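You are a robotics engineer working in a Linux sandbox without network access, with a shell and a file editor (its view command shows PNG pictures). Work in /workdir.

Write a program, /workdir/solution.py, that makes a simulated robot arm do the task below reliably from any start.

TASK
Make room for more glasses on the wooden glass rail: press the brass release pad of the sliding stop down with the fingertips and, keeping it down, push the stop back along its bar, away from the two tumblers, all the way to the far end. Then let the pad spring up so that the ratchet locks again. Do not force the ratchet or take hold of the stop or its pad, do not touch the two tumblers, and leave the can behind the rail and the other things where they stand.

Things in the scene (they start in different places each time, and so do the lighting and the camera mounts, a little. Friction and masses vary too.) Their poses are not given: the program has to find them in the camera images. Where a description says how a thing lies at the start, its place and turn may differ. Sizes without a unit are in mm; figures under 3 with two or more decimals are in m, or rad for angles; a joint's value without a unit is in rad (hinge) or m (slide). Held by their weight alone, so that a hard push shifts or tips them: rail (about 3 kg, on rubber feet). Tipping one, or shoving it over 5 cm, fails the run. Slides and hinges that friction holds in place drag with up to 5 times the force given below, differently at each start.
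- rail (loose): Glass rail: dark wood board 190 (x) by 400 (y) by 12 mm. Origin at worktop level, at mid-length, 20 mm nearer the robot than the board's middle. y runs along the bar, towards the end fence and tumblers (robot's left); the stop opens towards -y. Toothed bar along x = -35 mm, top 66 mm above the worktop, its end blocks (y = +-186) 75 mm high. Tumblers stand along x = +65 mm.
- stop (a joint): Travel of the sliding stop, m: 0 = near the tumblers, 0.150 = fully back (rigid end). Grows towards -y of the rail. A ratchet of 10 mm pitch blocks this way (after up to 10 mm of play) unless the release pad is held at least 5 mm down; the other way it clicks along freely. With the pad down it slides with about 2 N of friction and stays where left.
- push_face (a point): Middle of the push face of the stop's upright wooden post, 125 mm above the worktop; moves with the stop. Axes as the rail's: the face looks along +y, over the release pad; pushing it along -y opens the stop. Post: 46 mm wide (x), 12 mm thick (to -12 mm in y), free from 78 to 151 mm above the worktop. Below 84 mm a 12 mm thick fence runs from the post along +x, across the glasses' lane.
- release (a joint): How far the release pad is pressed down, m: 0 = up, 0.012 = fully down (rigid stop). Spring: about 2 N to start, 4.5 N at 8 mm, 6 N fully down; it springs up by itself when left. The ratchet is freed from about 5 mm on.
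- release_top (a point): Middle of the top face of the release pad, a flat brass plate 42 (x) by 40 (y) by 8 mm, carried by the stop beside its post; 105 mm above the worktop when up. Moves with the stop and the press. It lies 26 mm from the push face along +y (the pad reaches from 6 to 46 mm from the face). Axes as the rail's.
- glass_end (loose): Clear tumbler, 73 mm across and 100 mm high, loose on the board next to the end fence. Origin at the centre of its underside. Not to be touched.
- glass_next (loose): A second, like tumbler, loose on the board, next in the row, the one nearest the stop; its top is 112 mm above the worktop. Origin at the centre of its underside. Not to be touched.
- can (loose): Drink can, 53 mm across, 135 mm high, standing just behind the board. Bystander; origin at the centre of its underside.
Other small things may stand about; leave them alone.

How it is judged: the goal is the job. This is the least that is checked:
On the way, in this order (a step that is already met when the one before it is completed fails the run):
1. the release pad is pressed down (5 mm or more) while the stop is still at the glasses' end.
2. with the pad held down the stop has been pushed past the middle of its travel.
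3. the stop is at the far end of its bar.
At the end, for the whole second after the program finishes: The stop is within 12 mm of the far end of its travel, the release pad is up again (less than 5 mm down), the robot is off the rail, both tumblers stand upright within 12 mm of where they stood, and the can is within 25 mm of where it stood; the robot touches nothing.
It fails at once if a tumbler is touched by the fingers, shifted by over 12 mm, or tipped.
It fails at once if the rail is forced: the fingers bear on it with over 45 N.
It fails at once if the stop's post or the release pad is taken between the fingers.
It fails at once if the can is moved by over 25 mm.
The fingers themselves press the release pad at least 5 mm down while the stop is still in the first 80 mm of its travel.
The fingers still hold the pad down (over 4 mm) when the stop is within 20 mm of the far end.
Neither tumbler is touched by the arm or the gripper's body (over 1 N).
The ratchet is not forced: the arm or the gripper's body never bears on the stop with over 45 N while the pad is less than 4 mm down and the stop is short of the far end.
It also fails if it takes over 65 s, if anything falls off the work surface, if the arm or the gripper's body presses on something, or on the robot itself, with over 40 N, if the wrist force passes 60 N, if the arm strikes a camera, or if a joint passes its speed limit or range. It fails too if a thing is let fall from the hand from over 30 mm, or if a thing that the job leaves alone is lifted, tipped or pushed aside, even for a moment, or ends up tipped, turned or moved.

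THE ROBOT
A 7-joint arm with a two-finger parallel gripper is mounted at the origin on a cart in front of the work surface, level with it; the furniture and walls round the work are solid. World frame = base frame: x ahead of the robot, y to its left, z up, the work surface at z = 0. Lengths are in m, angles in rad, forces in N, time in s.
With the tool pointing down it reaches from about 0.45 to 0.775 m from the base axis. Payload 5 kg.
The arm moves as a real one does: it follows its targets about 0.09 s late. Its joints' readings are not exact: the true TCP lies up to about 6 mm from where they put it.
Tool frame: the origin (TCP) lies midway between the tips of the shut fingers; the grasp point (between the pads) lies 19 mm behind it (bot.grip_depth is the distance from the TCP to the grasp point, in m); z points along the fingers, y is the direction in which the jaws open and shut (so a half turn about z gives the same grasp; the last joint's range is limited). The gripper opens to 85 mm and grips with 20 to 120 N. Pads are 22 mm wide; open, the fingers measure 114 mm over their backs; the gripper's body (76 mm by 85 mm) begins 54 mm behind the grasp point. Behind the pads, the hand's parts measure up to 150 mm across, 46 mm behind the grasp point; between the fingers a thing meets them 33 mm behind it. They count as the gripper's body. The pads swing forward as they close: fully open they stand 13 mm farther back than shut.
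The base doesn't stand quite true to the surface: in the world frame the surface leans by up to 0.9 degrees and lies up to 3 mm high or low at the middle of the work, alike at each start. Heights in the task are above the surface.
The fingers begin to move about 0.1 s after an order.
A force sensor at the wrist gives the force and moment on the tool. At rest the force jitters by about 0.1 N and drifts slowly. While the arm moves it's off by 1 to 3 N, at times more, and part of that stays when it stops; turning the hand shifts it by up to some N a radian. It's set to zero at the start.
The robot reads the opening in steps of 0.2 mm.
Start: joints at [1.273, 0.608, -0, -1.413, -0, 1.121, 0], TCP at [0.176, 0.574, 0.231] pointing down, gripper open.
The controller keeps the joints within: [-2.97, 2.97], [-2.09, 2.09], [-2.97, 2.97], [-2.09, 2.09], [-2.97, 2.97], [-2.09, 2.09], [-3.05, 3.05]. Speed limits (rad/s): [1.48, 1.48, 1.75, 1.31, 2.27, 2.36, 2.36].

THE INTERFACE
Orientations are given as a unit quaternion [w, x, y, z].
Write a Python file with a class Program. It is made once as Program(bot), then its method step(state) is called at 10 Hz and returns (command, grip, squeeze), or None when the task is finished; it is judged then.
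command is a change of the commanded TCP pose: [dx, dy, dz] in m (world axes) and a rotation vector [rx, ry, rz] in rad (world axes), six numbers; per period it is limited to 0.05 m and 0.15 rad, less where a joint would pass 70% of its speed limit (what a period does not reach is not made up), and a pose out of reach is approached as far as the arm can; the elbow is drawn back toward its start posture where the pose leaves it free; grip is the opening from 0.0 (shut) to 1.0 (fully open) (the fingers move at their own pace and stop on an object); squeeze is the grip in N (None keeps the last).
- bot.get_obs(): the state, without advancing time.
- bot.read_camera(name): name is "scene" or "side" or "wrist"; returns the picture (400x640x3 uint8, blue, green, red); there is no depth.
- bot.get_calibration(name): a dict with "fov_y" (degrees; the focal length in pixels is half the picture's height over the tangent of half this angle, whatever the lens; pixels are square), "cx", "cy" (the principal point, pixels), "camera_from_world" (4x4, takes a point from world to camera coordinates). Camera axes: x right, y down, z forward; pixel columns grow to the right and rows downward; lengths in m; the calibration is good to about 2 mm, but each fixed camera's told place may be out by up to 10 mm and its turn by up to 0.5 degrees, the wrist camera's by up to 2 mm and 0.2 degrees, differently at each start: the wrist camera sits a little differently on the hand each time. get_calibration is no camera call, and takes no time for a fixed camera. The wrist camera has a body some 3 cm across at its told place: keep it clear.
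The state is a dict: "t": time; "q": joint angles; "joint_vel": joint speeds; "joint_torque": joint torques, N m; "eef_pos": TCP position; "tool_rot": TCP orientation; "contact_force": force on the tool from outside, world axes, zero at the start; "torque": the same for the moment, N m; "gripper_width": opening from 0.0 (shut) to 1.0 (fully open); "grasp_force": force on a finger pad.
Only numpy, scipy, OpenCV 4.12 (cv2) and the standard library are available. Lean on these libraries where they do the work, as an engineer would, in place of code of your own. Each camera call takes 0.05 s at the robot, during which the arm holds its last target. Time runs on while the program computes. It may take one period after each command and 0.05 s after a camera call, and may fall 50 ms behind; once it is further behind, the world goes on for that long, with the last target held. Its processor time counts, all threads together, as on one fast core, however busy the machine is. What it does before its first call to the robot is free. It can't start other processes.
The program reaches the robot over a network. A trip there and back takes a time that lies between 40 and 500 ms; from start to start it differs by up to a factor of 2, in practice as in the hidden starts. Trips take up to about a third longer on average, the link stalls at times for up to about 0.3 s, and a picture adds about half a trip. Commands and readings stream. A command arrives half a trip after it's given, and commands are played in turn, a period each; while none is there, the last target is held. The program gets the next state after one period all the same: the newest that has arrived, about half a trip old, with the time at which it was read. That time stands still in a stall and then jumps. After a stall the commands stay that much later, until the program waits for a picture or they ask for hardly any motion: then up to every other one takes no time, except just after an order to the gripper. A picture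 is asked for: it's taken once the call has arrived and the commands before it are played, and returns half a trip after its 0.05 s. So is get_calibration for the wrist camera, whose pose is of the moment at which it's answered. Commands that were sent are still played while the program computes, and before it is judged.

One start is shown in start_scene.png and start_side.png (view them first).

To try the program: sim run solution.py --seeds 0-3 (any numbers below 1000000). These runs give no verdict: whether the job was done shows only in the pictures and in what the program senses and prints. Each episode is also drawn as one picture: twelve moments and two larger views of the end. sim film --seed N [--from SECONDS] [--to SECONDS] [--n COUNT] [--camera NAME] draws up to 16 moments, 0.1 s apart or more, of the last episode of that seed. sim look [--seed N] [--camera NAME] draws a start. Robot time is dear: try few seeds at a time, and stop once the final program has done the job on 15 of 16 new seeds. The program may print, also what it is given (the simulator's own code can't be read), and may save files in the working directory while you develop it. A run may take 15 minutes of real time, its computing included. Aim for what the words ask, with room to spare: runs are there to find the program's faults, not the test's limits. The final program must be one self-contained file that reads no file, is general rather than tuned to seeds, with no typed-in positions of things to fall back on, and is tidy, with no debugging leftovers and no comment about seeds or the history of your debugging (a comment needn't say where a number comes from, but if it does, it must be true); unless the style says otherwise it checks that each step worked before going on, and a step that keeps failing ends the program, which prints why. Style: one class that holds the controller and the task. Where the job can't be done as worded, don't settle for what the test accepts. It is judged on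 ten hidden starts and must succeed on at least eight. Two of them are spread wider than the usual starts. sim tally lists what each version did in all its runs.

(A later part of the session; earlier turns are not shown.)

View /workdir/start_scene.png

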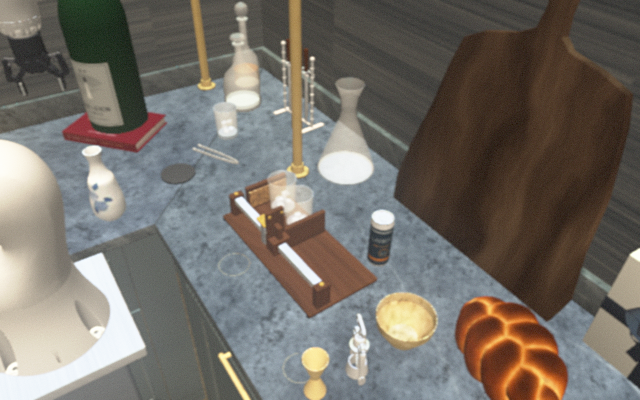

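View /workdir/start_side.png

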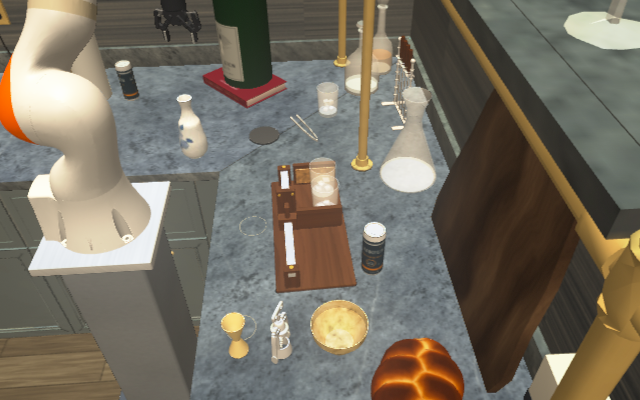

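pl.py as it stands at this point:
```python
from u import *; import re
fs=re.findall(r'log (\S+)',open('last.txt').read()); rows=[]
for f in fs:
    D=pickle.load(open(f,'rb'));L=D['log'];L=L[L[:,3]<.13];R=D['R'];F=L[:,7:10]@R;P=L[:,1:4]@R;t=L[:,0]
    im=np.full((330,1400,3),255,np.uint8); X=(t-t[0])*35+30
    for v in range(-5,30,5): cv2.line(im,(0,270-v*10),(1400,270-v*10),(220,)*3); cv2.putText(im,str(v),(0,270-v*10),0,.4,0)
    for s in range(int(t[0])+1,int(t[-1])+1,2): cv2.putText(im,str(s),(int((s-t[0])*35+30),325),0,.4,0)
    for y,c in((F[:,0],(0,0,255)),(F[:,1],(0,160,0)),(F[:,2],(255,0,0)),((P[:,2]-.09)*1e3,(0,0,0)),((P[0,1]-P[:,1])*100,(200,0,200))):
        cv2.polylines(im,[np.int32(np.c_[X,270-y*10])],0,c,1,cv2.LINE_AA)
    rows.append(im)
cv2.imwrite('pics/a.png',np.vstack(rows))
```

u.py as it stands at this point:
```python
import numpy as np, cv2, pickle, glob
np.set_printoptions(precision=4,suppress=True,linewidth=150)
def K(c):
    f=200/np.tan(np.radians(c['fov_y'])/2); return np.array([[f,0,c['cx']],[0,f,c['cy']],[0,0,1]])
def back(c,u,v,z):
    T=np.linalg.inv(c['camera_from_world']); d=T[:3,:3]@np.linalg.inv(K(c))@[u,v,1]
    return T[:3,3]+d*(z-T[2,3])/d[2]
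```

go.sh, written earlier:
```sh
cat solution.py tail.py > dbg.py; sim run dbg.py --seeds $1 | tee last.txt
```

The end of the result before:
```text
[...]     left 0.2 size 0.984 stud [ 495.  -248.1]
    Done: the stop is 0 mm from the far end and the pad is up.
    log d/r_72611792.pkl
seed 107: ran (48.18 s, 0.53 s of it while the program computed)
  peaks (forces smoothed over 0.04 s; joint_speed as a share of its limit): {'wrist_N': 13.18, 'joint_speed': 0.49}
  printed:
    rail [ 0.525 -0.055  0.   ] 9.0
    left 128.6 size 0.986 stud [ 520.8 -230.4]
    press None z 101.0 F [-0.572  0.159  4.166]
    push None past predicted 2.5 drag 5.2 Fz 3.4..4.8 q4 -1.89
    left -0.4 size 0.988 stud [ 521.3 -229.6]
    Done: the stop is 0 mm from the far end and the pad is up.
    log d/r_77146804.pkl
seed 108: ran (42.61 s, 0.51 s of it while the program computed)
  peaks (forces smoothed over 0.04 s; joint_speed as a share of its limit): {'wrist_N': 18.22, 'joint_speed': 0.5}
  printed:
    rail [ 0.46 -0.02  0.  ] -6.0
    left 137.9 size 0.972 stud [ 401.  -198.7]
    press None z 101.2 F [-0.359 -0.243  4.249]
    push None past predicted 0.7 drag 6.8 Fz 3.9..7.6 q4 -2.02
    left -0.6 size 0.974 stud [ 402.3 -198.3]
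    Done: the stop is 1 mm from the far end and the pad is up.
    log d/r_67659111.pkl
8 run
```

```bash
cd /workdir; sim tally; sh go.sh 109-116 | grep -v drawn; cp last.txt b2.txt; grep -E 'r_81256256|r_82748650|r_77146804' b1.txt > last.txt; python3 pl.py
```

View /workdir/pics/a.png

```bash
cd /workdir; cat solution.py
```

```text
version 1, probe.py: 1 runs, on seeds 1; peak wrist force 0 N, highest fall 0 mm, largest shift of a thing to be left alone 0 mm
version 2, ex.py: 2 runs, on seeds 1,10; peak wrist force 3 N, highest fall 0 mm, largest shift of a thing to be left alone 0 mm
version 3, dbg.py: 1 runs, on seeds 1; peak wrist force 32 N, highest fall 0 mm, largest shift of a thing to be left alone 1 mm
version 4, dbg.py: 3 runs, on seeds 1-3; peak wrist force 15 N, highest fall 0 mm, largest shift of a thing to be left alone 0 mm
version 5, dbg.py: 2 runs, on seeds 2-3; peak wrist force 14 N, highest fall 0 mm, largest shift of a thing to be left alone 0 mm
version 6, dbg.py: 4 runs, on seeds 2-5; peak wrist force 20 N, highest fall 0 mm, largest shift of a thing to be left alone 0 mm
version 7, dbg.py: 8 runs, on seeds 101-108; peak wrist force 21 N, highest fall 0 mm, largest shift of a thing to be left alone 0 mm
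The program as it stands hasn't run.
seed 109: ran (48.1 s, 0.49 s of it while the program computed)
  peaks (forces smoothed over 0.04 s; joint_speed as a share of its limit): {'wrist_N': 17.28, 'joint_speed': 0.5}
  printed:
    rail [ 0.45  -0.075  0.   ] -6.0
    left 124.2 size 0.976 stud [ 393.2 -255.6]
    press None z 100.7 F [-0.358  0.6    5.182]
    push None past predicted 3.1 drag 5.3 Fz 4.4..6.9 q4 -2.02
    left -0.4 size 0.985 stud [ 394.3 -255. ]
    Done: the stop is 0 mm from the far end and the pad is up.
    log d/r_72771139.pkl
seed 110: ran (47.07 s, 0.5 s of it while the program computed)
  peaks (forces smoothed over 0.04 s; joint_speed as a share of its limit): {'wrist_N': 14.79, 'joint_speed': 0.52}
  printed:
    rail [ 0.485 -0.01   0.   ] 0.0
    left 139.5 size 0.972 stud [ 442.6 -186.1]
    press None z 100.4 F [-1.058  0.322  4.649]
    push None past predicted 1.5 drag 4.1 Fz 3.9..5.1 q4 -2.00
    left 0.0 size 0.976 stud [ 443.5 -184.9]
    Done: the stop is 0 mm from the far end and the pad is up.
    log d/r_80674763.pkl
seed 111: ran (43.17 s, 0.52 s of it while the program computed)
  peaks (forces smoothed over 0.04 s; joint_speed as a share of its limit): {'wrist_N': 20.29, 'joint_speed': 0.49}
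  printed:
    rail [ 0.52 -0.03  0.  ] 6.0
    left 118.0 size 0.982 stud [ 499.4 -219.6]
    press None z 101.6 F [-0.313  0.501  4.582]
    push None past predicted 2.1 drag 8.8 Fz 3.9..9.6 q4 -1.91
    left -0.3 size 0.975 stud [ 499.9 -218.6]
    Done: the stop is 0 mm from the far end and the pad is up.
    log d/r_71322018.pkl
seed 112: ran (57.93 s, 0.54 s of it while the program computed)
  peaks (forces smoothed over 0.04 s; joint_speed as a share of its limit): {'wrist_N': 17.2, 'joint_speed': 0.44}
  printed:
    rail [0.445 0.08  0.   ] -18.0
    left 144.7 size 0.988 stud [344.4 -72.4]
    press the pressed pad pushes back with 2.5 N z 105.0 F [-0.236 -0.594  2.54 ]
    left 144.9 size 0.987 stud [344.4 -72.7]
    press None z 103.7 F [0.23  0.066 4.147]
    push None past predicted 1.5 drag 6.7 Fz 3.5..8.0 q4 -2.04
    left -0.8 size 0.982 stud [345.2 -71.3]
    Done: the stop is 1 mm from the far end and the pad is up.
    log d/r_81677452.pkl
seed 113: ran (50.02 s, 0.53 s of it while the program computed)
  peaks (forces smoothed over 0.04 s; joint_speed as a share of its limit): {'wrist_N': 17.81, 'joint_speed': 0.5}
  printed:
    rail [ 0.5   -0.025  0.   ] 6.0
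    left 130.0 size 0.984 stud [ 486. -210.]
    press None z 100.3 F [-0.719  0.283  4.651]
    push None past predicted 4.0 drag 5.0 Fz 4.2..6.9 q4 -1.92
    left -0.3 size 0.986 stud [ 486.8 -208.9]
    Done: the stop is 0 mm from the far end and the pad is up.
    log d/r_78791482.pkl
seed 114: ran (45.35 s, 0.5 s of it while the program computed)
  peaks (forces smoothed over 0.04 s; joint_speed as a share of its limit): {'wrist_N': 22.01, 'joint_speed': 0.47}
  printed:
    rail [ 0.55 -0.06  0.  ] 9.0
    left 123.8 size 0.976 stud [ 538.8 -252.8]
    press None z 100.9 F [-0.639 -0.078  4.372]
    push None past predicted 2.1 drag 8.8 Fz 4.0..10.8 q4 -1.82
    left -0.4 size 0.986 stud [ 539.4 -252. ]
    Done: the stop is 0 mm from the far end and the pad is up.
    log d/r_77742045.pkl
seed 115: ran (50.33 s, 0.53 s of it while the program computed)
  peaks (forces smoothed over 0.04 s; joint_speed as a share of its limit): {'wrist_N': 23.83, 'joint_speed': 0.51}
  printed:
    rail [ 0.53 -0.06  0.  ] 12.0
    left 147.0 size 0.985 stud [ 526.9 -233.4]
    press None z 101.2 F [-0.325  0.267  4.238]
    push None past predicted 4.0 drag 10.2 Fz 3.6..10.2 q4 -1.93
    left -0.8 size 0.984 stud [ 528.  -233.3]
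    Done: the stop is 1 mm from the far end and the pad is up.
    log d/r_78592310.pkl
seed 116: ran (51.18 s, 0.51 s of it while the program computed)
  peaks (forces smoothed over 0.04 s; joint_speed as a share of its limit): {'wrist_N': 25.8, 'joint_speed': 0.55}
  printed:
    rail [ 0.49 -0.08  0.  ] 18.0
    left 127.9 size 0.992 stud [ 510.1 -260.7]
    press None z 101.4 F [-0.018  0.274  4.333]
    push None past predicted 5.0 drag 9.2 Fz 3.7..11.7 q4 -2.02
    left -0.4 size 0.991 stud [ 511.1 -259.8]
    Done: the stop is 0 mm from the far end and the pad is up.
    log d/r_82064611.pkl
8 run
```

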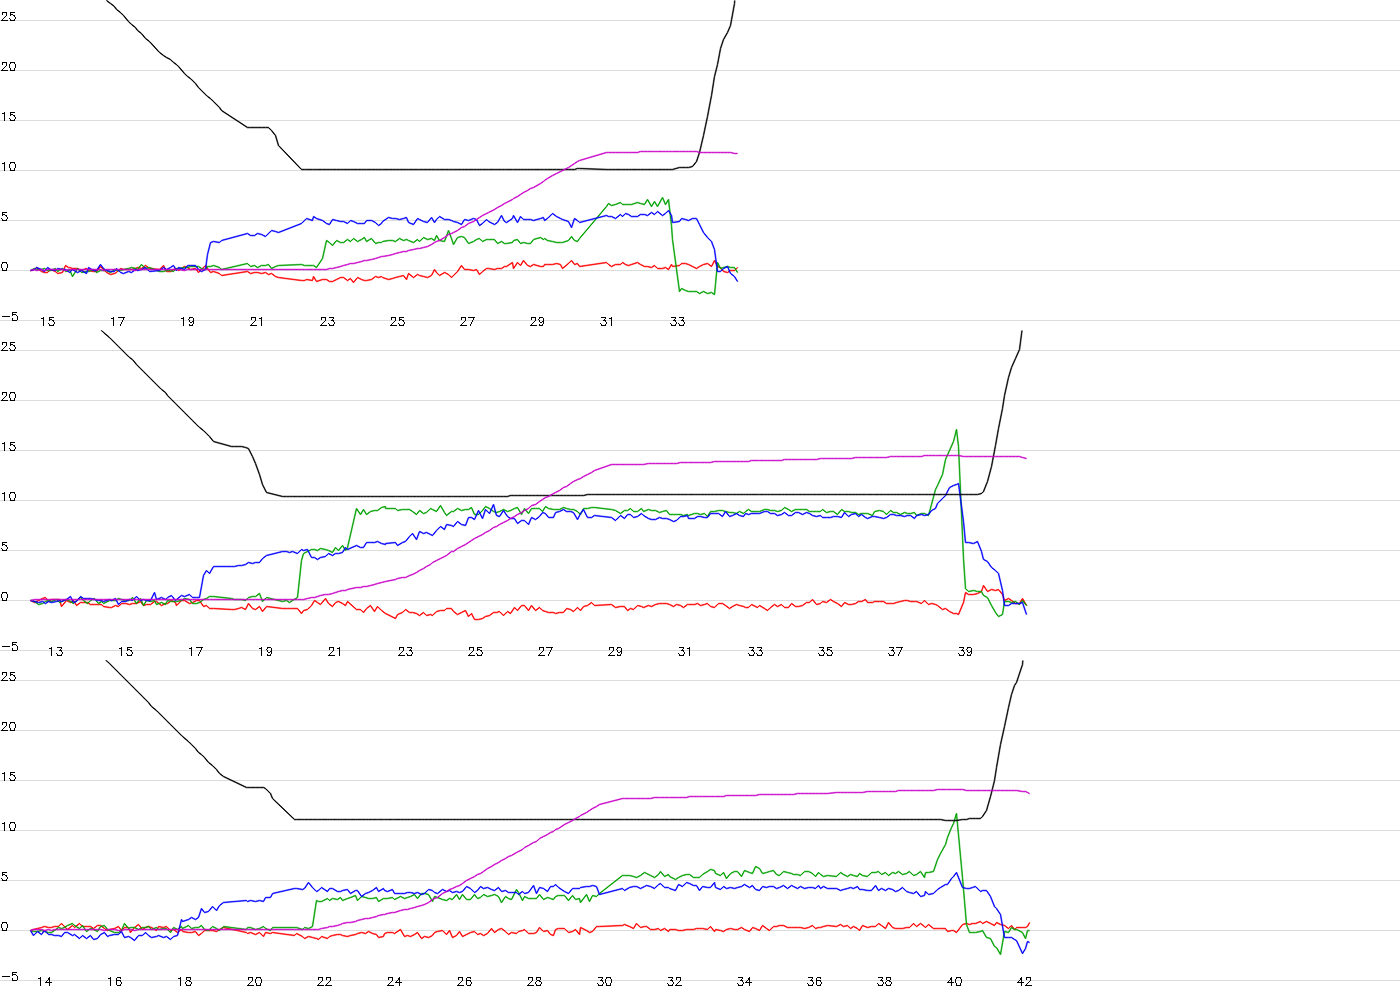

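```text
"""Open the sliding stop of the glass rail.

The fixed cameras find the rail; the wrist camera then measures the release pad
and the brass studs on the bar's end blocks. The shut fingers press the pad, push
the post to the end of its travel and lift off; a last picture checks the result.
"""
import cv2
import numpy as np
from scipy.spatial.transform import Rotation

PERIOD = 0.1
UP = np.array([0.0, 0.0, 1.0])

# The rail, in its own frame (m).
BOARD_X, BOARD_HALF, BOARD_TOP = 0.020, (0.095, 0.200), 0.012
BAR_X, BAR_HALF_WIDTH, BAR_TOP = -0.035, 0.010, 0.066
STUD_Y, STUD_TOP, STUD_SIZE = 0.186, 0.076, (0.009, 0.009)
PAD_TOP, PAD_SIZE, PAD_TO_FACE = 0.105, (0.042, 0.040), 0.026
PAD_TO_STUD_OPEN = 0.075    # from the pad to the far stud with the stop fully back
TRAVEL = 0.150
SPRING_PRELOAD, SPRING_RATE = 1.8, 320.0    # N, N/m

# The robot.
TIP_HALF_WIDTH = 0.011
CAMERA_AHEAD, CAMERA_ABOVE = 0.075, 0.142   # roughly, the wrist camera from the TCP
HAND_LENGTH = 0.30          # from the wrist's centre to the TCP
MIN_WRIST_RADIUS = 0.435    # keeps the elbow off its limit

# The plan.
SWING_RADIUS, SWING_HEIGHT, LOOK_HEIGHT = 0.50, 0.30, 0.23
LEAN = np.radians(18)       # the fingertips lead, so the knuckles clear the post
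PRESS_DEPTH = 0.0087        # between freeing the ratchet and bottoming the pad
MAX_REST_DEPTH = 0.0027     # caps the pad's estimated rest depth, so the press is never too short
HELD_FORCE = 3.3            # N; the least that the spring may read when held down
BOTTOMED_FORCE = 9.0        # N; more than the spring can give
JAM_FORCE = 15.0            # N; more than the slide's friction can be
CREEP = 0.005               # the slow stretch ahead of the rigid end
END_TOLERANCE, UP_TOLERANCE = 0.005, 0.005
ATTEMPTS, LAST_RETRY_TIME = 3, 45.0


class Program:
    """The task is a generator that yields one command per period."""

    def __init__(self, bot):
        cv2.setNumThreads(1)
        self.bot = bot
        self.state = bot.get_obs()
        self.pos = np.array(self.state["eef_pos"])      # the commanded pose
        self.rot = Rotation.from_quat(np.roll(self.state["tool_rot"], -1))
        self.grip = 1.0
        self.force_zero = np.zeros(3)
        self.rail = Rotation.identity()                 # the rail's axes in the world
        self.trace = []                                 # the states of the current step
        self.task = self.run()

    def step(self, state):
        self.state = state
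        self.trace.append(state)
        try:
            return next(self.task, None)
        except RuntimeError as why:
            print(f"Stopped: {why}")
            return None

    # ---- Task ----

    def run(self):
        pad, far_stud, size_up = yield from self.survey()
        for _ in range(ATTEMPTS):
            fault = yield from self.press(pad, far_stud)
            if not fault:
                fault = yield from self.push(far_stud)
            yield from self.release()
            pad, far_stud, size = yield from self.inspect(self.pos, far_stud)
            left = self.travel_left(pad, far_stud)
            sunk = (size_up / size - 1) * (LOOK_HEIGHT + CAMERA_ABOVE - PAD_TOP)
            if left < END_TOLERANCE and sunk < UP_TOLERANCE:
                print(f"Done: the stop is {abs(left) * 1000:.0f} mm from the far end and the pad is up.")
                return
            if self.state["t"] > LAST_RETRY_TIME:
                break
        raise RuntimeError(fault or f"the stop is {left * 1000:.0f} mm short of the end "
                                    f"and the pad looks {sunk * 1000:.0f} mm down")

    def survey(self):
        """Swing over the rail and measure the pad, the far stud and the bar's heading."""
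        origin, yaw = self.find_rail()
        self.rail = Rotation.from_rotvec(yaw * UP)
        middle = origin + self.rail.apply([BAR_X, 0, 0])
        tucked = self.pos[:2] * SWING_RADIUS / np.linalg.norm(self.pos[:2])
        yield from self.move(np.r_[tucked, SWING_HEIGHT], 0.15)
        yield from self.move(middle - 0.09 * self.back + SWING_HEIGHT * UP, 0.22, self.hand(), swing=True)

        view = yield from self.look()
        near_stud, _ = self.find_brass(view, middle - STUD_Y * self.back, STUD_TOP, STUD_SIZE, 0.04)
        pad, _ = self.find_brass(view, middle, PAD_TOP, PAD_SIZE, 0.08)
        pad, far_stud, size = yield from self.inspect(pad, near_stud + 2 * STUD_Y * self.back)
        bar = near_stud - far_stud
        self.rail = Rotation.from_rotvec(np.arctan2(-bar[0], bar[1]) * UP)
        off_bar = self.rail.inv().apply(pad - far_stud)[0]
        if (abs(np.linalg.norm(bar) - 2 * STUD_Y) > 0.012 or abs(off_bar) > 0.006
                or self.travel_left(pad, far_stud) > TRAVEL + 0.012):
            raise RuntimeError("the pad and studs seen do not fit the rail")
        # The near stud was seen from straight above, so it fixes the bar's ends best.
        return pad, near_stud + 2 * STUD_Y * self.back, size

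    def inspect(self, pad, far_stud):
        """Measure the pad, the far stud and the pad's apparent size from above the pad."""
        self.grip = 1.0     # shut fingers would hide the stud
        over = np.r_[pad[:2], LOOK_HEIGHT] + (CAMERA_AHEAD + 0.005) * self.back
        yield from self.move(over, 0.10, self.hand())
        view = yield from self.look()
        pad, size = self.find_brass(view, pad, PAD_TOP, PAD_SIZE, 0.03)
        far_stud, _ = self.find_brass(view, far_stud, STUD_TOP, STUD_SIZE, 0.015)
        return pad, far_stud, size

    def press(self, pad, far_stud):
        """Press the pad with the shut fingers. Returns what went wrong, if anything."""
        self.grip = 0.0
        spot = pad + 0.005 * self.back + TIP_HALF_WIDTH * np.sin(LEAN) * UP
        posture = self.pushing_hand(spot, self.push_end(far_stud))
        yield from self.move(spot + 0.080 * UP - 0.01 * self.back, 0.08, posture)
        yield from self.move(spot + 0.014 * UP, 0.06)
        yield from self.settle()
        if self.state["gripper_width"] > 0.05:
            return "the fingers did not shut"
        self.force_zero = np.array(self.state["contact_force"])

        self.trace.clear()
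        if not (yield from self.feel(-UP, 0.0035, 0.030, SPRING_PRELOAD + 0.5)):
            return "the fingers did not meet the pad"
        yield from self.settle()
        yield from self.move(np.r_[self.pos[:2], self.press_height()], 0.008)
        yield from self.settle()
        if self.force[2] > BOTTOMED_FORCE:
            yield from self.move(self.pos + 0.003 * UP, 0.008)
            yield from self.settle()
        if not HELD_FORCE < self.force[2] < BOTTOMED_FORCE:
            return f"the pressed pad pushes back with {self.force[2]:.1f} N"
        return None

    def press_height(self):
        """The TCP height for holding the pad, from the force step at first touch.

        The pad may rest a few mm down; the step then exceeds the spring's preload.
        """
        heights = np.array([state["eef_pos"][2] for state in self.trace])
        forces = np.array([state["contact_force"][2] for state in self.trace])
        fits = []
        for touch in np.arange(heights.min() + 0.0002, heights.max() - 0.0002, 0.0002):
            pressed = heights < touch
            rest = forces - pressed * SPRING_RATE * (touch - heights)
            jump = rest[pressed].mean() - rest[~pressed][-12:].mean()
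            fits.append((np.var(rest - pressed * jump), touch, jump))
        _, touch, jump = min(fits)
        rest_depth = (jump - SPRING_PRELOAD) / SPRING_RATE
        return touch - PRESS_DEPTH + np.clip(rest_depth, 0.0, MAX_REST_DEPTH)

    def push(self, far_stud):
        """Slide the stop until its rigid end is felt. Returns what went wrong, if anything."""
        free = max((self.push_end(far_stud) - self.pos) @ self.back - CREEP, 0.0)
        trial = min(free, 0.024)    # slowly over the gap to the post and the ratchet's play
        self.trace[:] = [self.state]
        for speed, distance in ((0.008, trial), (0.020, free - trial)):
            if (yield from self.feel(self.back, speed, distance, JAM_FORCE, ride=True)):
                return "the stop jammed on its way"
        drag = np.median([(self.force_zero - state["contact_force"]) @ self.back for state in self.trace])
        yield from self.settle()
        limit = np.clip(drag + 3.5, 7.0, JAM_FORCE) if free > trial else JAM_FORCE
        if not (yield from self.feel(self.back, 0.001, CREEP + 0.008, limit)):
            return "the end of the travel was not felt"
        return None

    def release(self):
        """Take the load off the post, let the pad rise and lift clear."""
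        lead = (self.pos - self.state["eef_pos"]) @ self.back
        yield from self.move(self.pos - (lead + 0.0005) * self.back, 0.01)
        yield from self.hold(4)
        yield from self.move(self.pos + 0.014 * UP - 0.0005 * self.back, 0.014)
        yield from self.move(self.pos + 0.080 * UP - 0.012 * self.back, 0.08)

    # ---- Geometry ----

    @property
    def back(self):
        """The direction in which the stop opens."""
        return self.rail.apply([0.0, -1.0, 0.0])

    def travel_left(self, pad, far_stud):
        return (far_stud - pad) @ self.back - PAD_TO_STUD_OPEN

    def push_end(self, far_stud):
        """Where along the bar the TCP stands against the fully opened stop."""
        return far_stud - (PAD_TO_STUD_OPEN - PAD_TO_FACE + TIP_HALF_WIDTH) * self.back

    def hand(self, lean=0.0, roll=0.0):
        """Pointing down, jaws across the bar, camera towards the tumblers' end."""
        down = Rotation.from_matrix([[0, 1, 0], [1, 0, 0], [0, 0, -1]])
        return self.rail * Rotation.from_euler("xy", [-lean, roll]) * down

    def pushing_hand(self, start, end):
        """The leaning hand, rolled outwards if the wrist would come too near the base."""
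        wrists = np.linspace(start, end, 10) - HAND_LENGTH * np.sin(LEAN) * self.back
        shortfall = MIN_WRIST_RADIUS - np.linalg.norm(wrists[:, :2], axis=1).min()
        return self.hand(LEAN, np.clip(shortfall / HAND_LENGTH, 0.0, np.radians(10)))

    # ---- Motion ----

    @property
    def force(self):
        return self.state["contact_force"] - self.force_zero

    def command(self, pos, rot):
        change = np.r_[pos - self.pos, (rot * self.rot.inv()).as_rotvec()]
        self.pos, self.rot = pos, rot
        return change, self.grip, 40.0

    def move(self, pos, speed, rot=None, swing=False):
        """Ease to a pose at a mean speed; straight, or swinging round the base."""
        start, start_rot = self.pos, self.rot
        turn = np.zeros(3) if rot is None else (rot * start_rot.inv()).as_rotvec()
        duration = max(np.linalg.norm(pos - start) / speed, np.linalg.norm(turn) / 0.5)
        steps = int(duration / PERIOD) + 1
        radii = np.linalg.norm([start[:2], pos[:2]], axis=1)
        for share in (1 - np.cos(np.pi * np.arange(1, steps + 1) / steps)) / 2:
            point = start + share * (pos - start)
            if swing:
                point[:2] *= np.interp(share, [0, 1], radii) / np.linalg.norm(point[:2])
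            yield self.command(point, Rotation.from_rotvec(share * turn) * start_rot)

    def hold(self, periods):
        for _ in range(periods):
            yield self.command(self.pos, self.rot)

    def settle(self):
        """Wait until all commands have been played, and check that the arm followed."""
        yield from self.hold(3)
        self.bot.get_calibration("wrist")   # answered only after the commands before it
        for _ in range(15):
            yield from self.hold(1)
            if np.linalg.norm(self.state["eef_pos"] - self.pos) < 0.003:
                return
        raise RuntimeError("the arm does not reach its target")

    def feel(self, direction, speed, distance, limit, ride=False):
        """Advance until the resisting force passes a limit; say whether it did.

        With ride, the hand rises slowly whenever the pad bottoms under it.
        """
        for _ in range(round(distance / (speed * PERIOD))):
            if -self.force @ direction > limit:
                return True
            rise = 0.0006 if ride and self.force[2] > BOTTOMED_FORCE else 0.0
            yield self.command(self.pos + (speed * direction + rise * UP) * PERIOD, self.rot)
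        return False

    # ---- Vision ----

    def look(self):
        """A wrist picture and its calibration, taken at rest."""
        yield from self.hold(4)
        return self.bot.read_camera("wrist"), self.bot.get_calibration("wrist")

    @staticmethod
    def sample(image, calib, points):
        """The picture's values at a grid of world points."""
        pose = np.asarray(calib["camera_from_world"])
        seen = points @ pose[:3, :3].T + pose[:3, 3]
        focal = image.shape[0] / 2 / np.tan(np.radians(calib["fov_y"]) / 2)
        pixels = focal * seen[..., :2] / seen[..., 2:] + [calib["cx"], calib["cy"]]
        return cv2.remap(image, pixels.astype(np.float32), None, cv2.INTER_LINEAR,
                         borderMode=cv2.BORDER_REPLICATE)

    def find_rail(self):
        """Origin and yaw that best match a reddish board with a bright bar above it."""
        cell, half = 0.005, 50
        grid = np.dstack(np.meshgrid(np.arange(0.1, 1.1, cell), np.arange(-0.65, 0.65, cell),
                                     0.0, indexing="ij"))
        wood = shine = 0
        for name in ("scene", "side"):
            image, calib = self.bot.read_camera(name), self.bot.get_calibration(name)
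            blue, green, red = cv2.split(np.log(cv2.GaussianBlur(np.float32(image), (0, 0), 0.8) + 8))
            redness = self.sample(red - green, calib, grid + BOARD_TOP * UP)
            wood = wood + np.clip((redness - np.percentile(redness, 30)) / 0.3, 0, 1)
            shine = shine + self.sample(blue, calib, grid + BAR_TOP * UP)

        u, v = np.mgrid[-half:half + 1, -half:half + 1] * cell
        matches = []
        for yaw in np.radians(np.arange(-60, 61, 3)):
            x, y = np.cos(yaw) * u + np.sin(yaw) * v, np.cos(yaw) * v - np.sin(yaw) * u
            outside = np.maximum(abs(x - BOARD_X) - BOARD_HALF[0], abs(y) - BOARD_HALF[1])
            bar = (abs(x - BAR_X) < BAR_HALF_WIDTH) & (abs(y) < 0.17)
            # The masks leave out what the tumblers and the stop hide.
            board_mask = (outside < 0.03) & ((y < 0.05) | (x < -0.03))
            bar_mask = (abs(x - BAR_X) < 0.028) & (outside < 0) & (abs(y - 0.05) > 0.06)
            score = sum(cv2.matchTemplate(np.float32(plan), np.float32(shape), cv2.TM_CCOEFF_NORMED,
                                          mask=np.float32(mask))
                        for plan, shape, mask in ((wood, outside < 0, board_mask), (shine, bar, bar_mask)))
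            _, best, _, (col, row) = cv2.minMaxLoc(np.nan_to_num(score / 2, posinf=0, neginf=0))
            matches.append((best, yaw, grid[row + half, col + half]))
        best, yaw, origin = max(matches, key=lambda match: match[0])
        if best < 0.5:
            raise RuntimeError("the fixed cameras do not show the rail")
        return origin, yaw

    def find_brass(self, view, guess, height, size, reach):
        """Centre and apparent size of a brass part within reach of a guess along the bar."""
        image, calib = view
        cell, rim = 0.0005, 8
        half_x, half_y = np.add(size, 2 * rim * cell) / 2 + [0.03, reach]
        local = np.dstack(np.meshgrid(np.arange(-half_x, half_x, cell), np.arange(-half_y, half_y, cell),
                                      0.0, indexing="ij"))
        grid = local @ self.rail.as_matrix().T + np.r_[guess[:2], height]
        blue, green, _ = cv2.split(self.sample(np.float32(image), calib, grid))
        yellow = cv2.GaussianBlur(green - blue, (0, 0), 1.0)
        shape = np.pad(np.ones(np.rint(np.divide(size, cell)).astype(int), np.float32), rim)
        _, score, _, (col, row) = cv2.minMaxLoc(cv2.matchTemplate(yellow, shape, cv2.TM_CCOEFF_NORMED))
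        window = np.s_[row:row + shape.shape[0], col:col + shape.shape[1]]
        patch = yellow[window]
        part = patch > (np.median(patch[shape > 0]) + np.median(patch[shape == 0])) / 2
        if score < 0.5:
            raise RuntimeError("a brass part of the rail is not where it should be")
        return grid[window][part].mean(axis=0), np.sqrt(part.sum() / shape.sum())
```

```bash
cd /workdir; grep -E 'r_81677452|r_82064611' b2.txt > last.txt; python3 pl.py; sim tally | tail -3; ls pics | grep -E '_11[26]'; python3 -c "
from u import *
L=pickle.load(open('d/r_81677452.pkl','rb'))['log']
for l in L[(L[:,3]<.117)&(L[:,0]<34)][::2]: print('%.2f z %.1f cmd %.1f Fz %.2f'%(l[0],l[3]*1e3,l[6]*1e3,l[9]))"; sim film --seed 112 --from 30 --to 50 --n 4 --camera side
```

View /workdir/pics/a.png

```text
version 6, dbg.py: 4 runs, on seeds 2-5; peak wrist force 20 N, highest fall 0 mm, largest shift of a thing to be left alone 0 mm
version 7, dbg.py: 16 runs, on seeds 101-116; peak wrist force 26 N, highest fall 0 mm, largest shift of a thing to be left alone 0 mm
The program as it stands hasn't run.
film_29_112.png
film_29_116.png
13.87 z 117.0 cmd 115.0 Fz -0.22
14.06 z 116.3 cmd 114.3 Fz -0.20
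14.26 z 115.6 cmd 113.6 Fz -0.15
14.46 z 114.9 cmd 112.9 Fz -0.38
14.67 z 114.2 cmd 112.2 Fz 0.01
14.87 z 113.5 cmd 111.5 Fz -0.06
14.88 z 113.5 cmd 110.8 Fz 0.00
15.26 z 112.3 cmd 110.1 Fz -0.18
15.41 z 112.0 cmd 109.4 Fz -0.09
15.65 z 111.2 cmd 108.7 Fz 0.20
15.84 z 110.6 cmd 108.7 Fz 3.50
16.00 z 110.0 cmd 108.7 Fz 3.47
16.74 z 108.8 cmd 107.5 Fz 3.64
16.97 z 108.8 cmd 105.4 Fz 3.32
17.12 z 108.7 cmd 105.0 Fz 3.28
17.33 z 106.9 cmd 105.0 Fz 2.35
17.98 z 105.1 cmd 105.0 Fz 2.54
18.19 z 105.1 cmd 105.0 Fz 2.80
18.36 z 105.1 cmd 105.0 Fz 3.00
18.56 z 105.1 cmd 106.1 Fz 2.85
18.77 z 105.1 cmd 109.1 Fz 2.70
18.98 z 105.3 cmd 113.0 Fz 2.83
19.13 z 106.4 cmd 116.6 Fz 2.55
19.38 z 110.2 cmd 118.7 Fz 0.13
19.58 z 113.5 cmd 120.7 Fz -1.03
19.77 z 116.6 cmd 132.8 Fz -0.74
28.18 z 116.7 cmd 114.7 Fz 0.05
28.37 z 116.0 cmd 114.0 Fz 0.19
28.58 z 115.3 cmd 113.3 Fz 0.02
28.77 z 114.6 cmd 112.6 Fz 0.15
28.96 z 113.9 cmd 111.9 Fz 0.35
29.18 z 113.2 cmd 111.2 Fz 0.15
29.39 z 112.4 cmd 110.5 Fz 0.27
29.42 z 112.3 cmd 109.8 Fz 0.01
29.77 z 111.2 cmd 109.1 Fz 0.13
29.98 z 110.9 cmd 108.4 Fz 0.41
30.18 z 110.2 cmd 107.7 Fz 0.35
30.38 z 109.5 cmd 107.0 Fz 1.90
30.57 z 108.9 cmd 107.0 Fz 3.36
30.78 z 108.2 cmd 107.0 Fz 3.85
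31.44 z 107.1 cmd 105.8 Fz 3.59
31.63 z 107.1 cmd 104.0 Fz 3.41
31.82 z 106.9 cmd 103.7 Fz 3.32
32.02 z 105.5 cmd 103.7 Fz 3.27
32.59 z 103.7 cmd 103.7 Fz 4.15
32.81 z 103.7 cmd 103.7 Fz 4.14
32.99 z 103.7 cmd 103.7 Fz 3.85
33.20 z 103.7 cmd 103.7 Fz 3.79
33.40 z 103.7 cmd 103.7 Fz 4.21
33.62 z 103.7 cmd 103.7 Fz 3.67
33.78 z 103.7 cmd 103.7 Fz 3.92
picture: /workdir/pics/part_2_112.png
```

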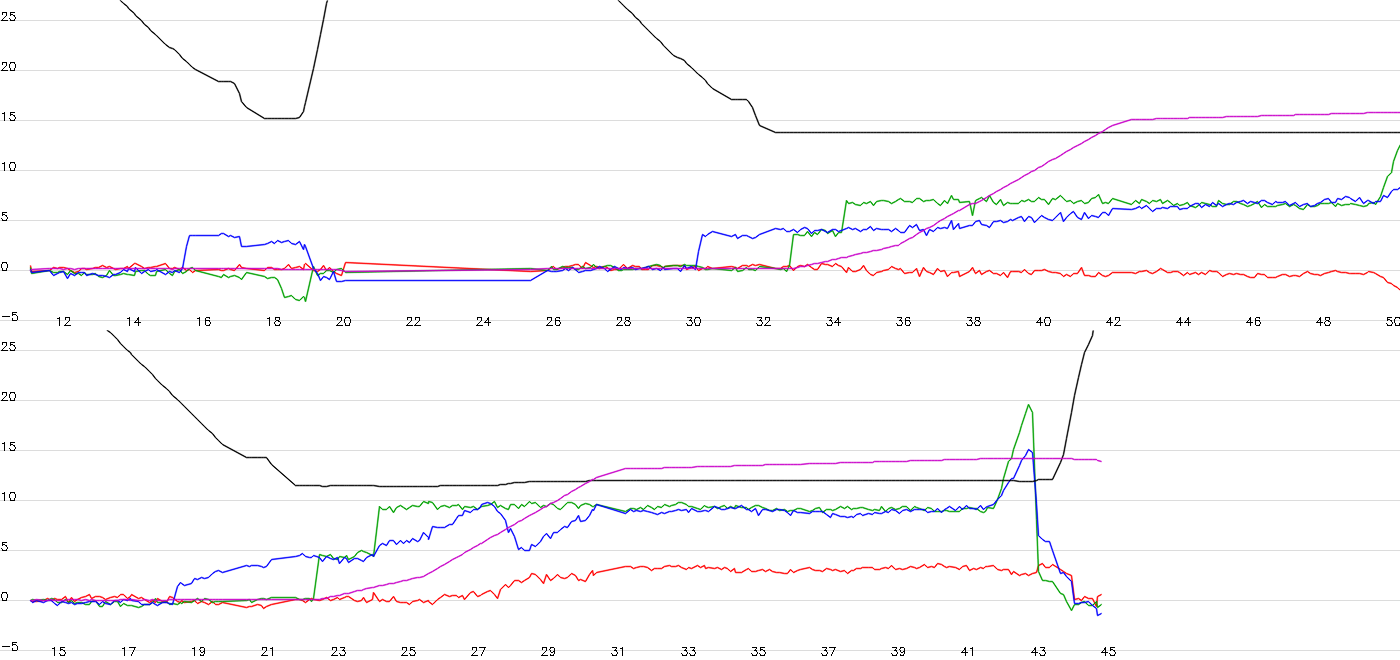

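View /workdir/pics/part_2_112.png

```bash
cd /workdir; cat solution.py tail.py | cmp - dbg.py && echo "same code as tested"; sim run solution.py --seeds 117; cp pics/film_*_117.png pics/a.png; sim tally | tail -3
```

View /workdir/pics/a.png

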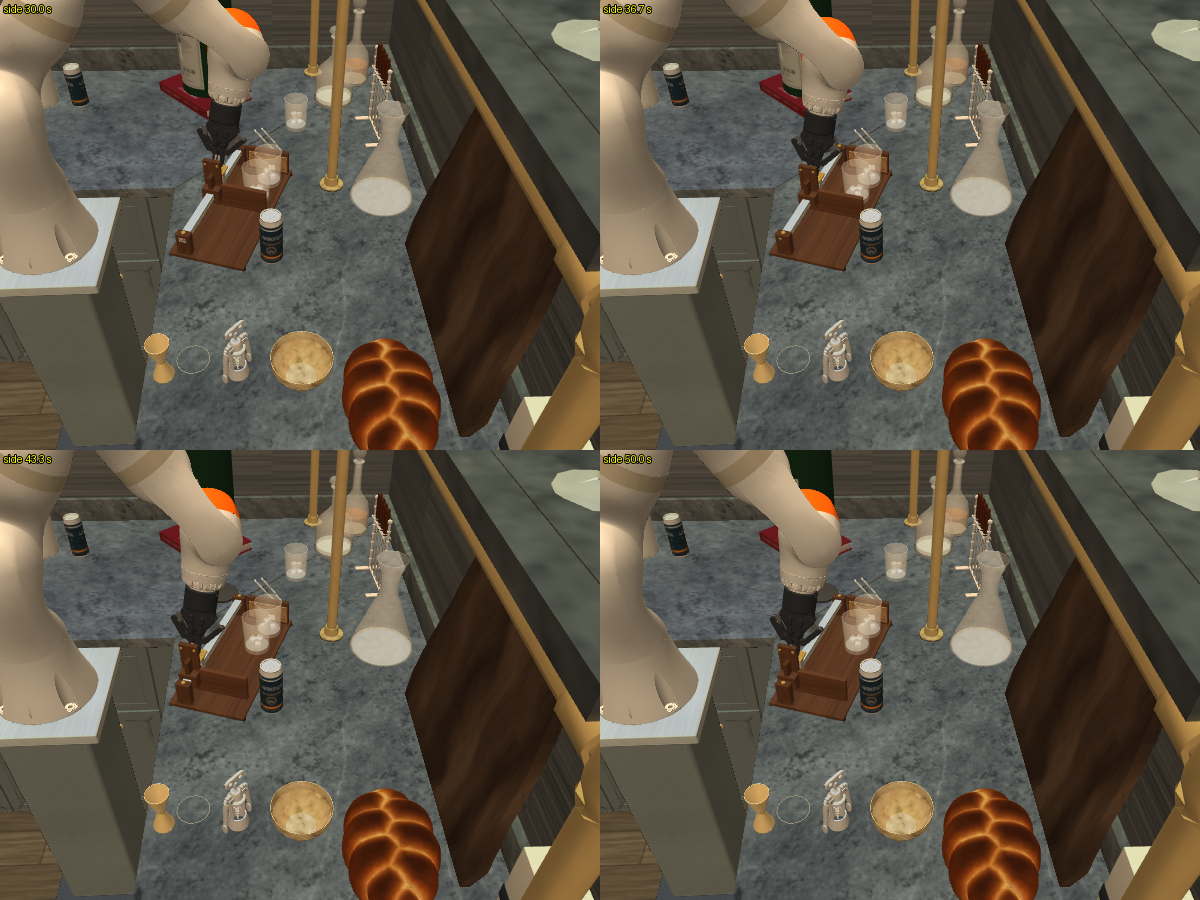

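```text
same code as tested
seed 117: ran (46.23 s, 0.52 s of it while the program computed)
  peaks (forces smoothed over 0.04 s; joint_speed as a share of its limit): {'wrist_N': 18.14, 'joint_speed': 0.5}
  printed:
    Done: the stop is 1 mm from the far end and the pad is up.
seed 117 drawn, picture: /workdir/pics/film_30_117.png
1 run
version 6, dbg.py: 4 runs, on seeds 2-5; peak wrist force 20 N, highest fall 0 mm, largest shift of a thing to be left alone 0 mm
version 7, dbg.py: 16 runs, on seeds 101-116; peak wrist force 26 N, highest fall 0 mm, largest shift of a thing to be left alone 0 mm
version 8, solution.py as it stands: 1 runs, on seeds 117; peak wrist force 18 N, highest fall 0 mm, largest shift of a thing to be left alone 0 mm
```

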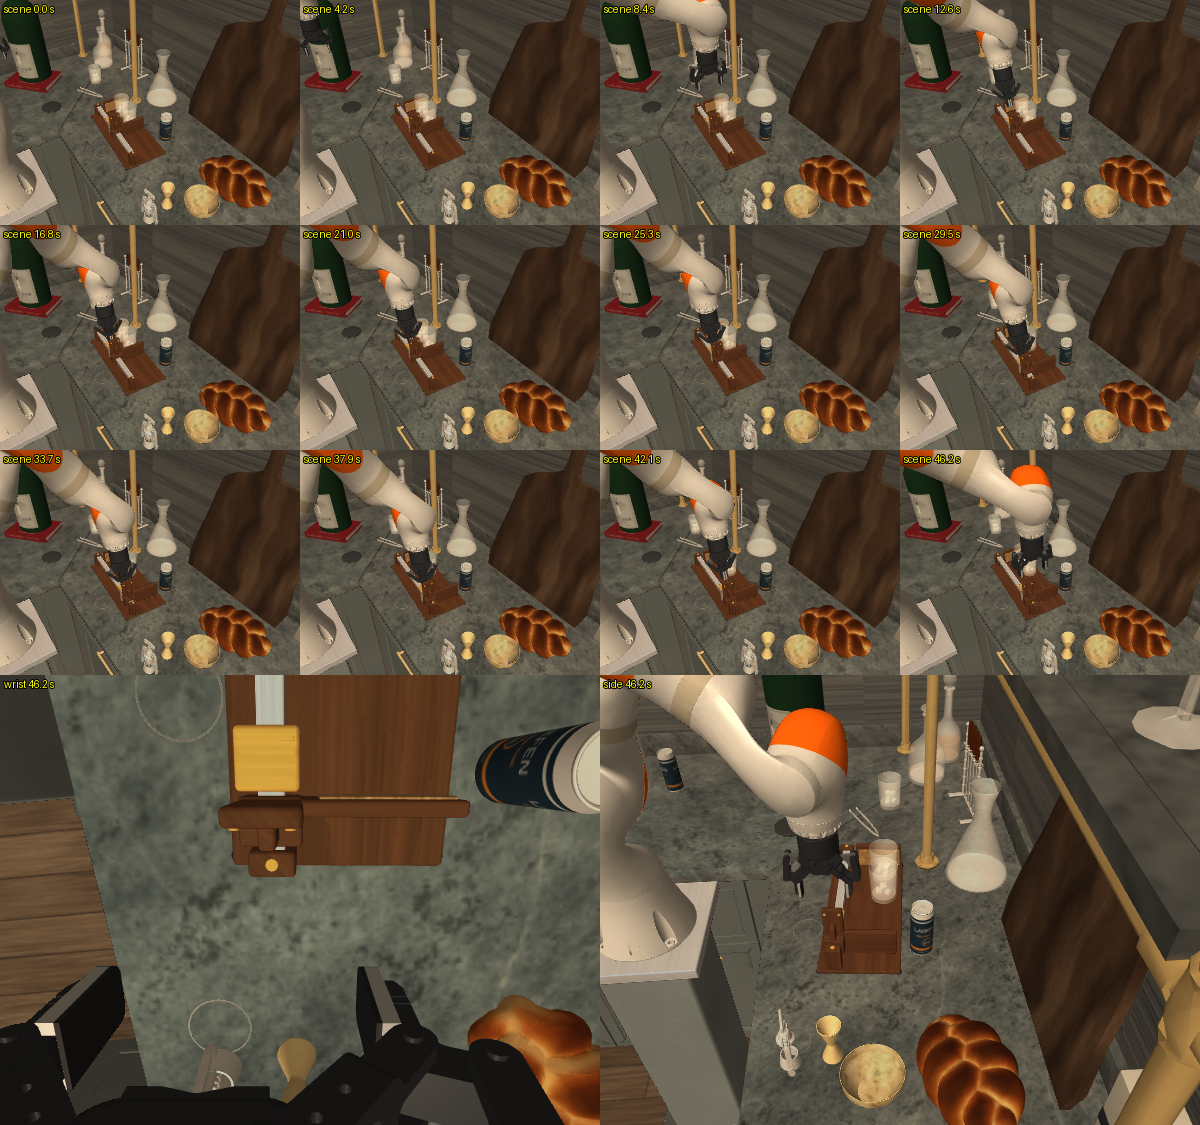

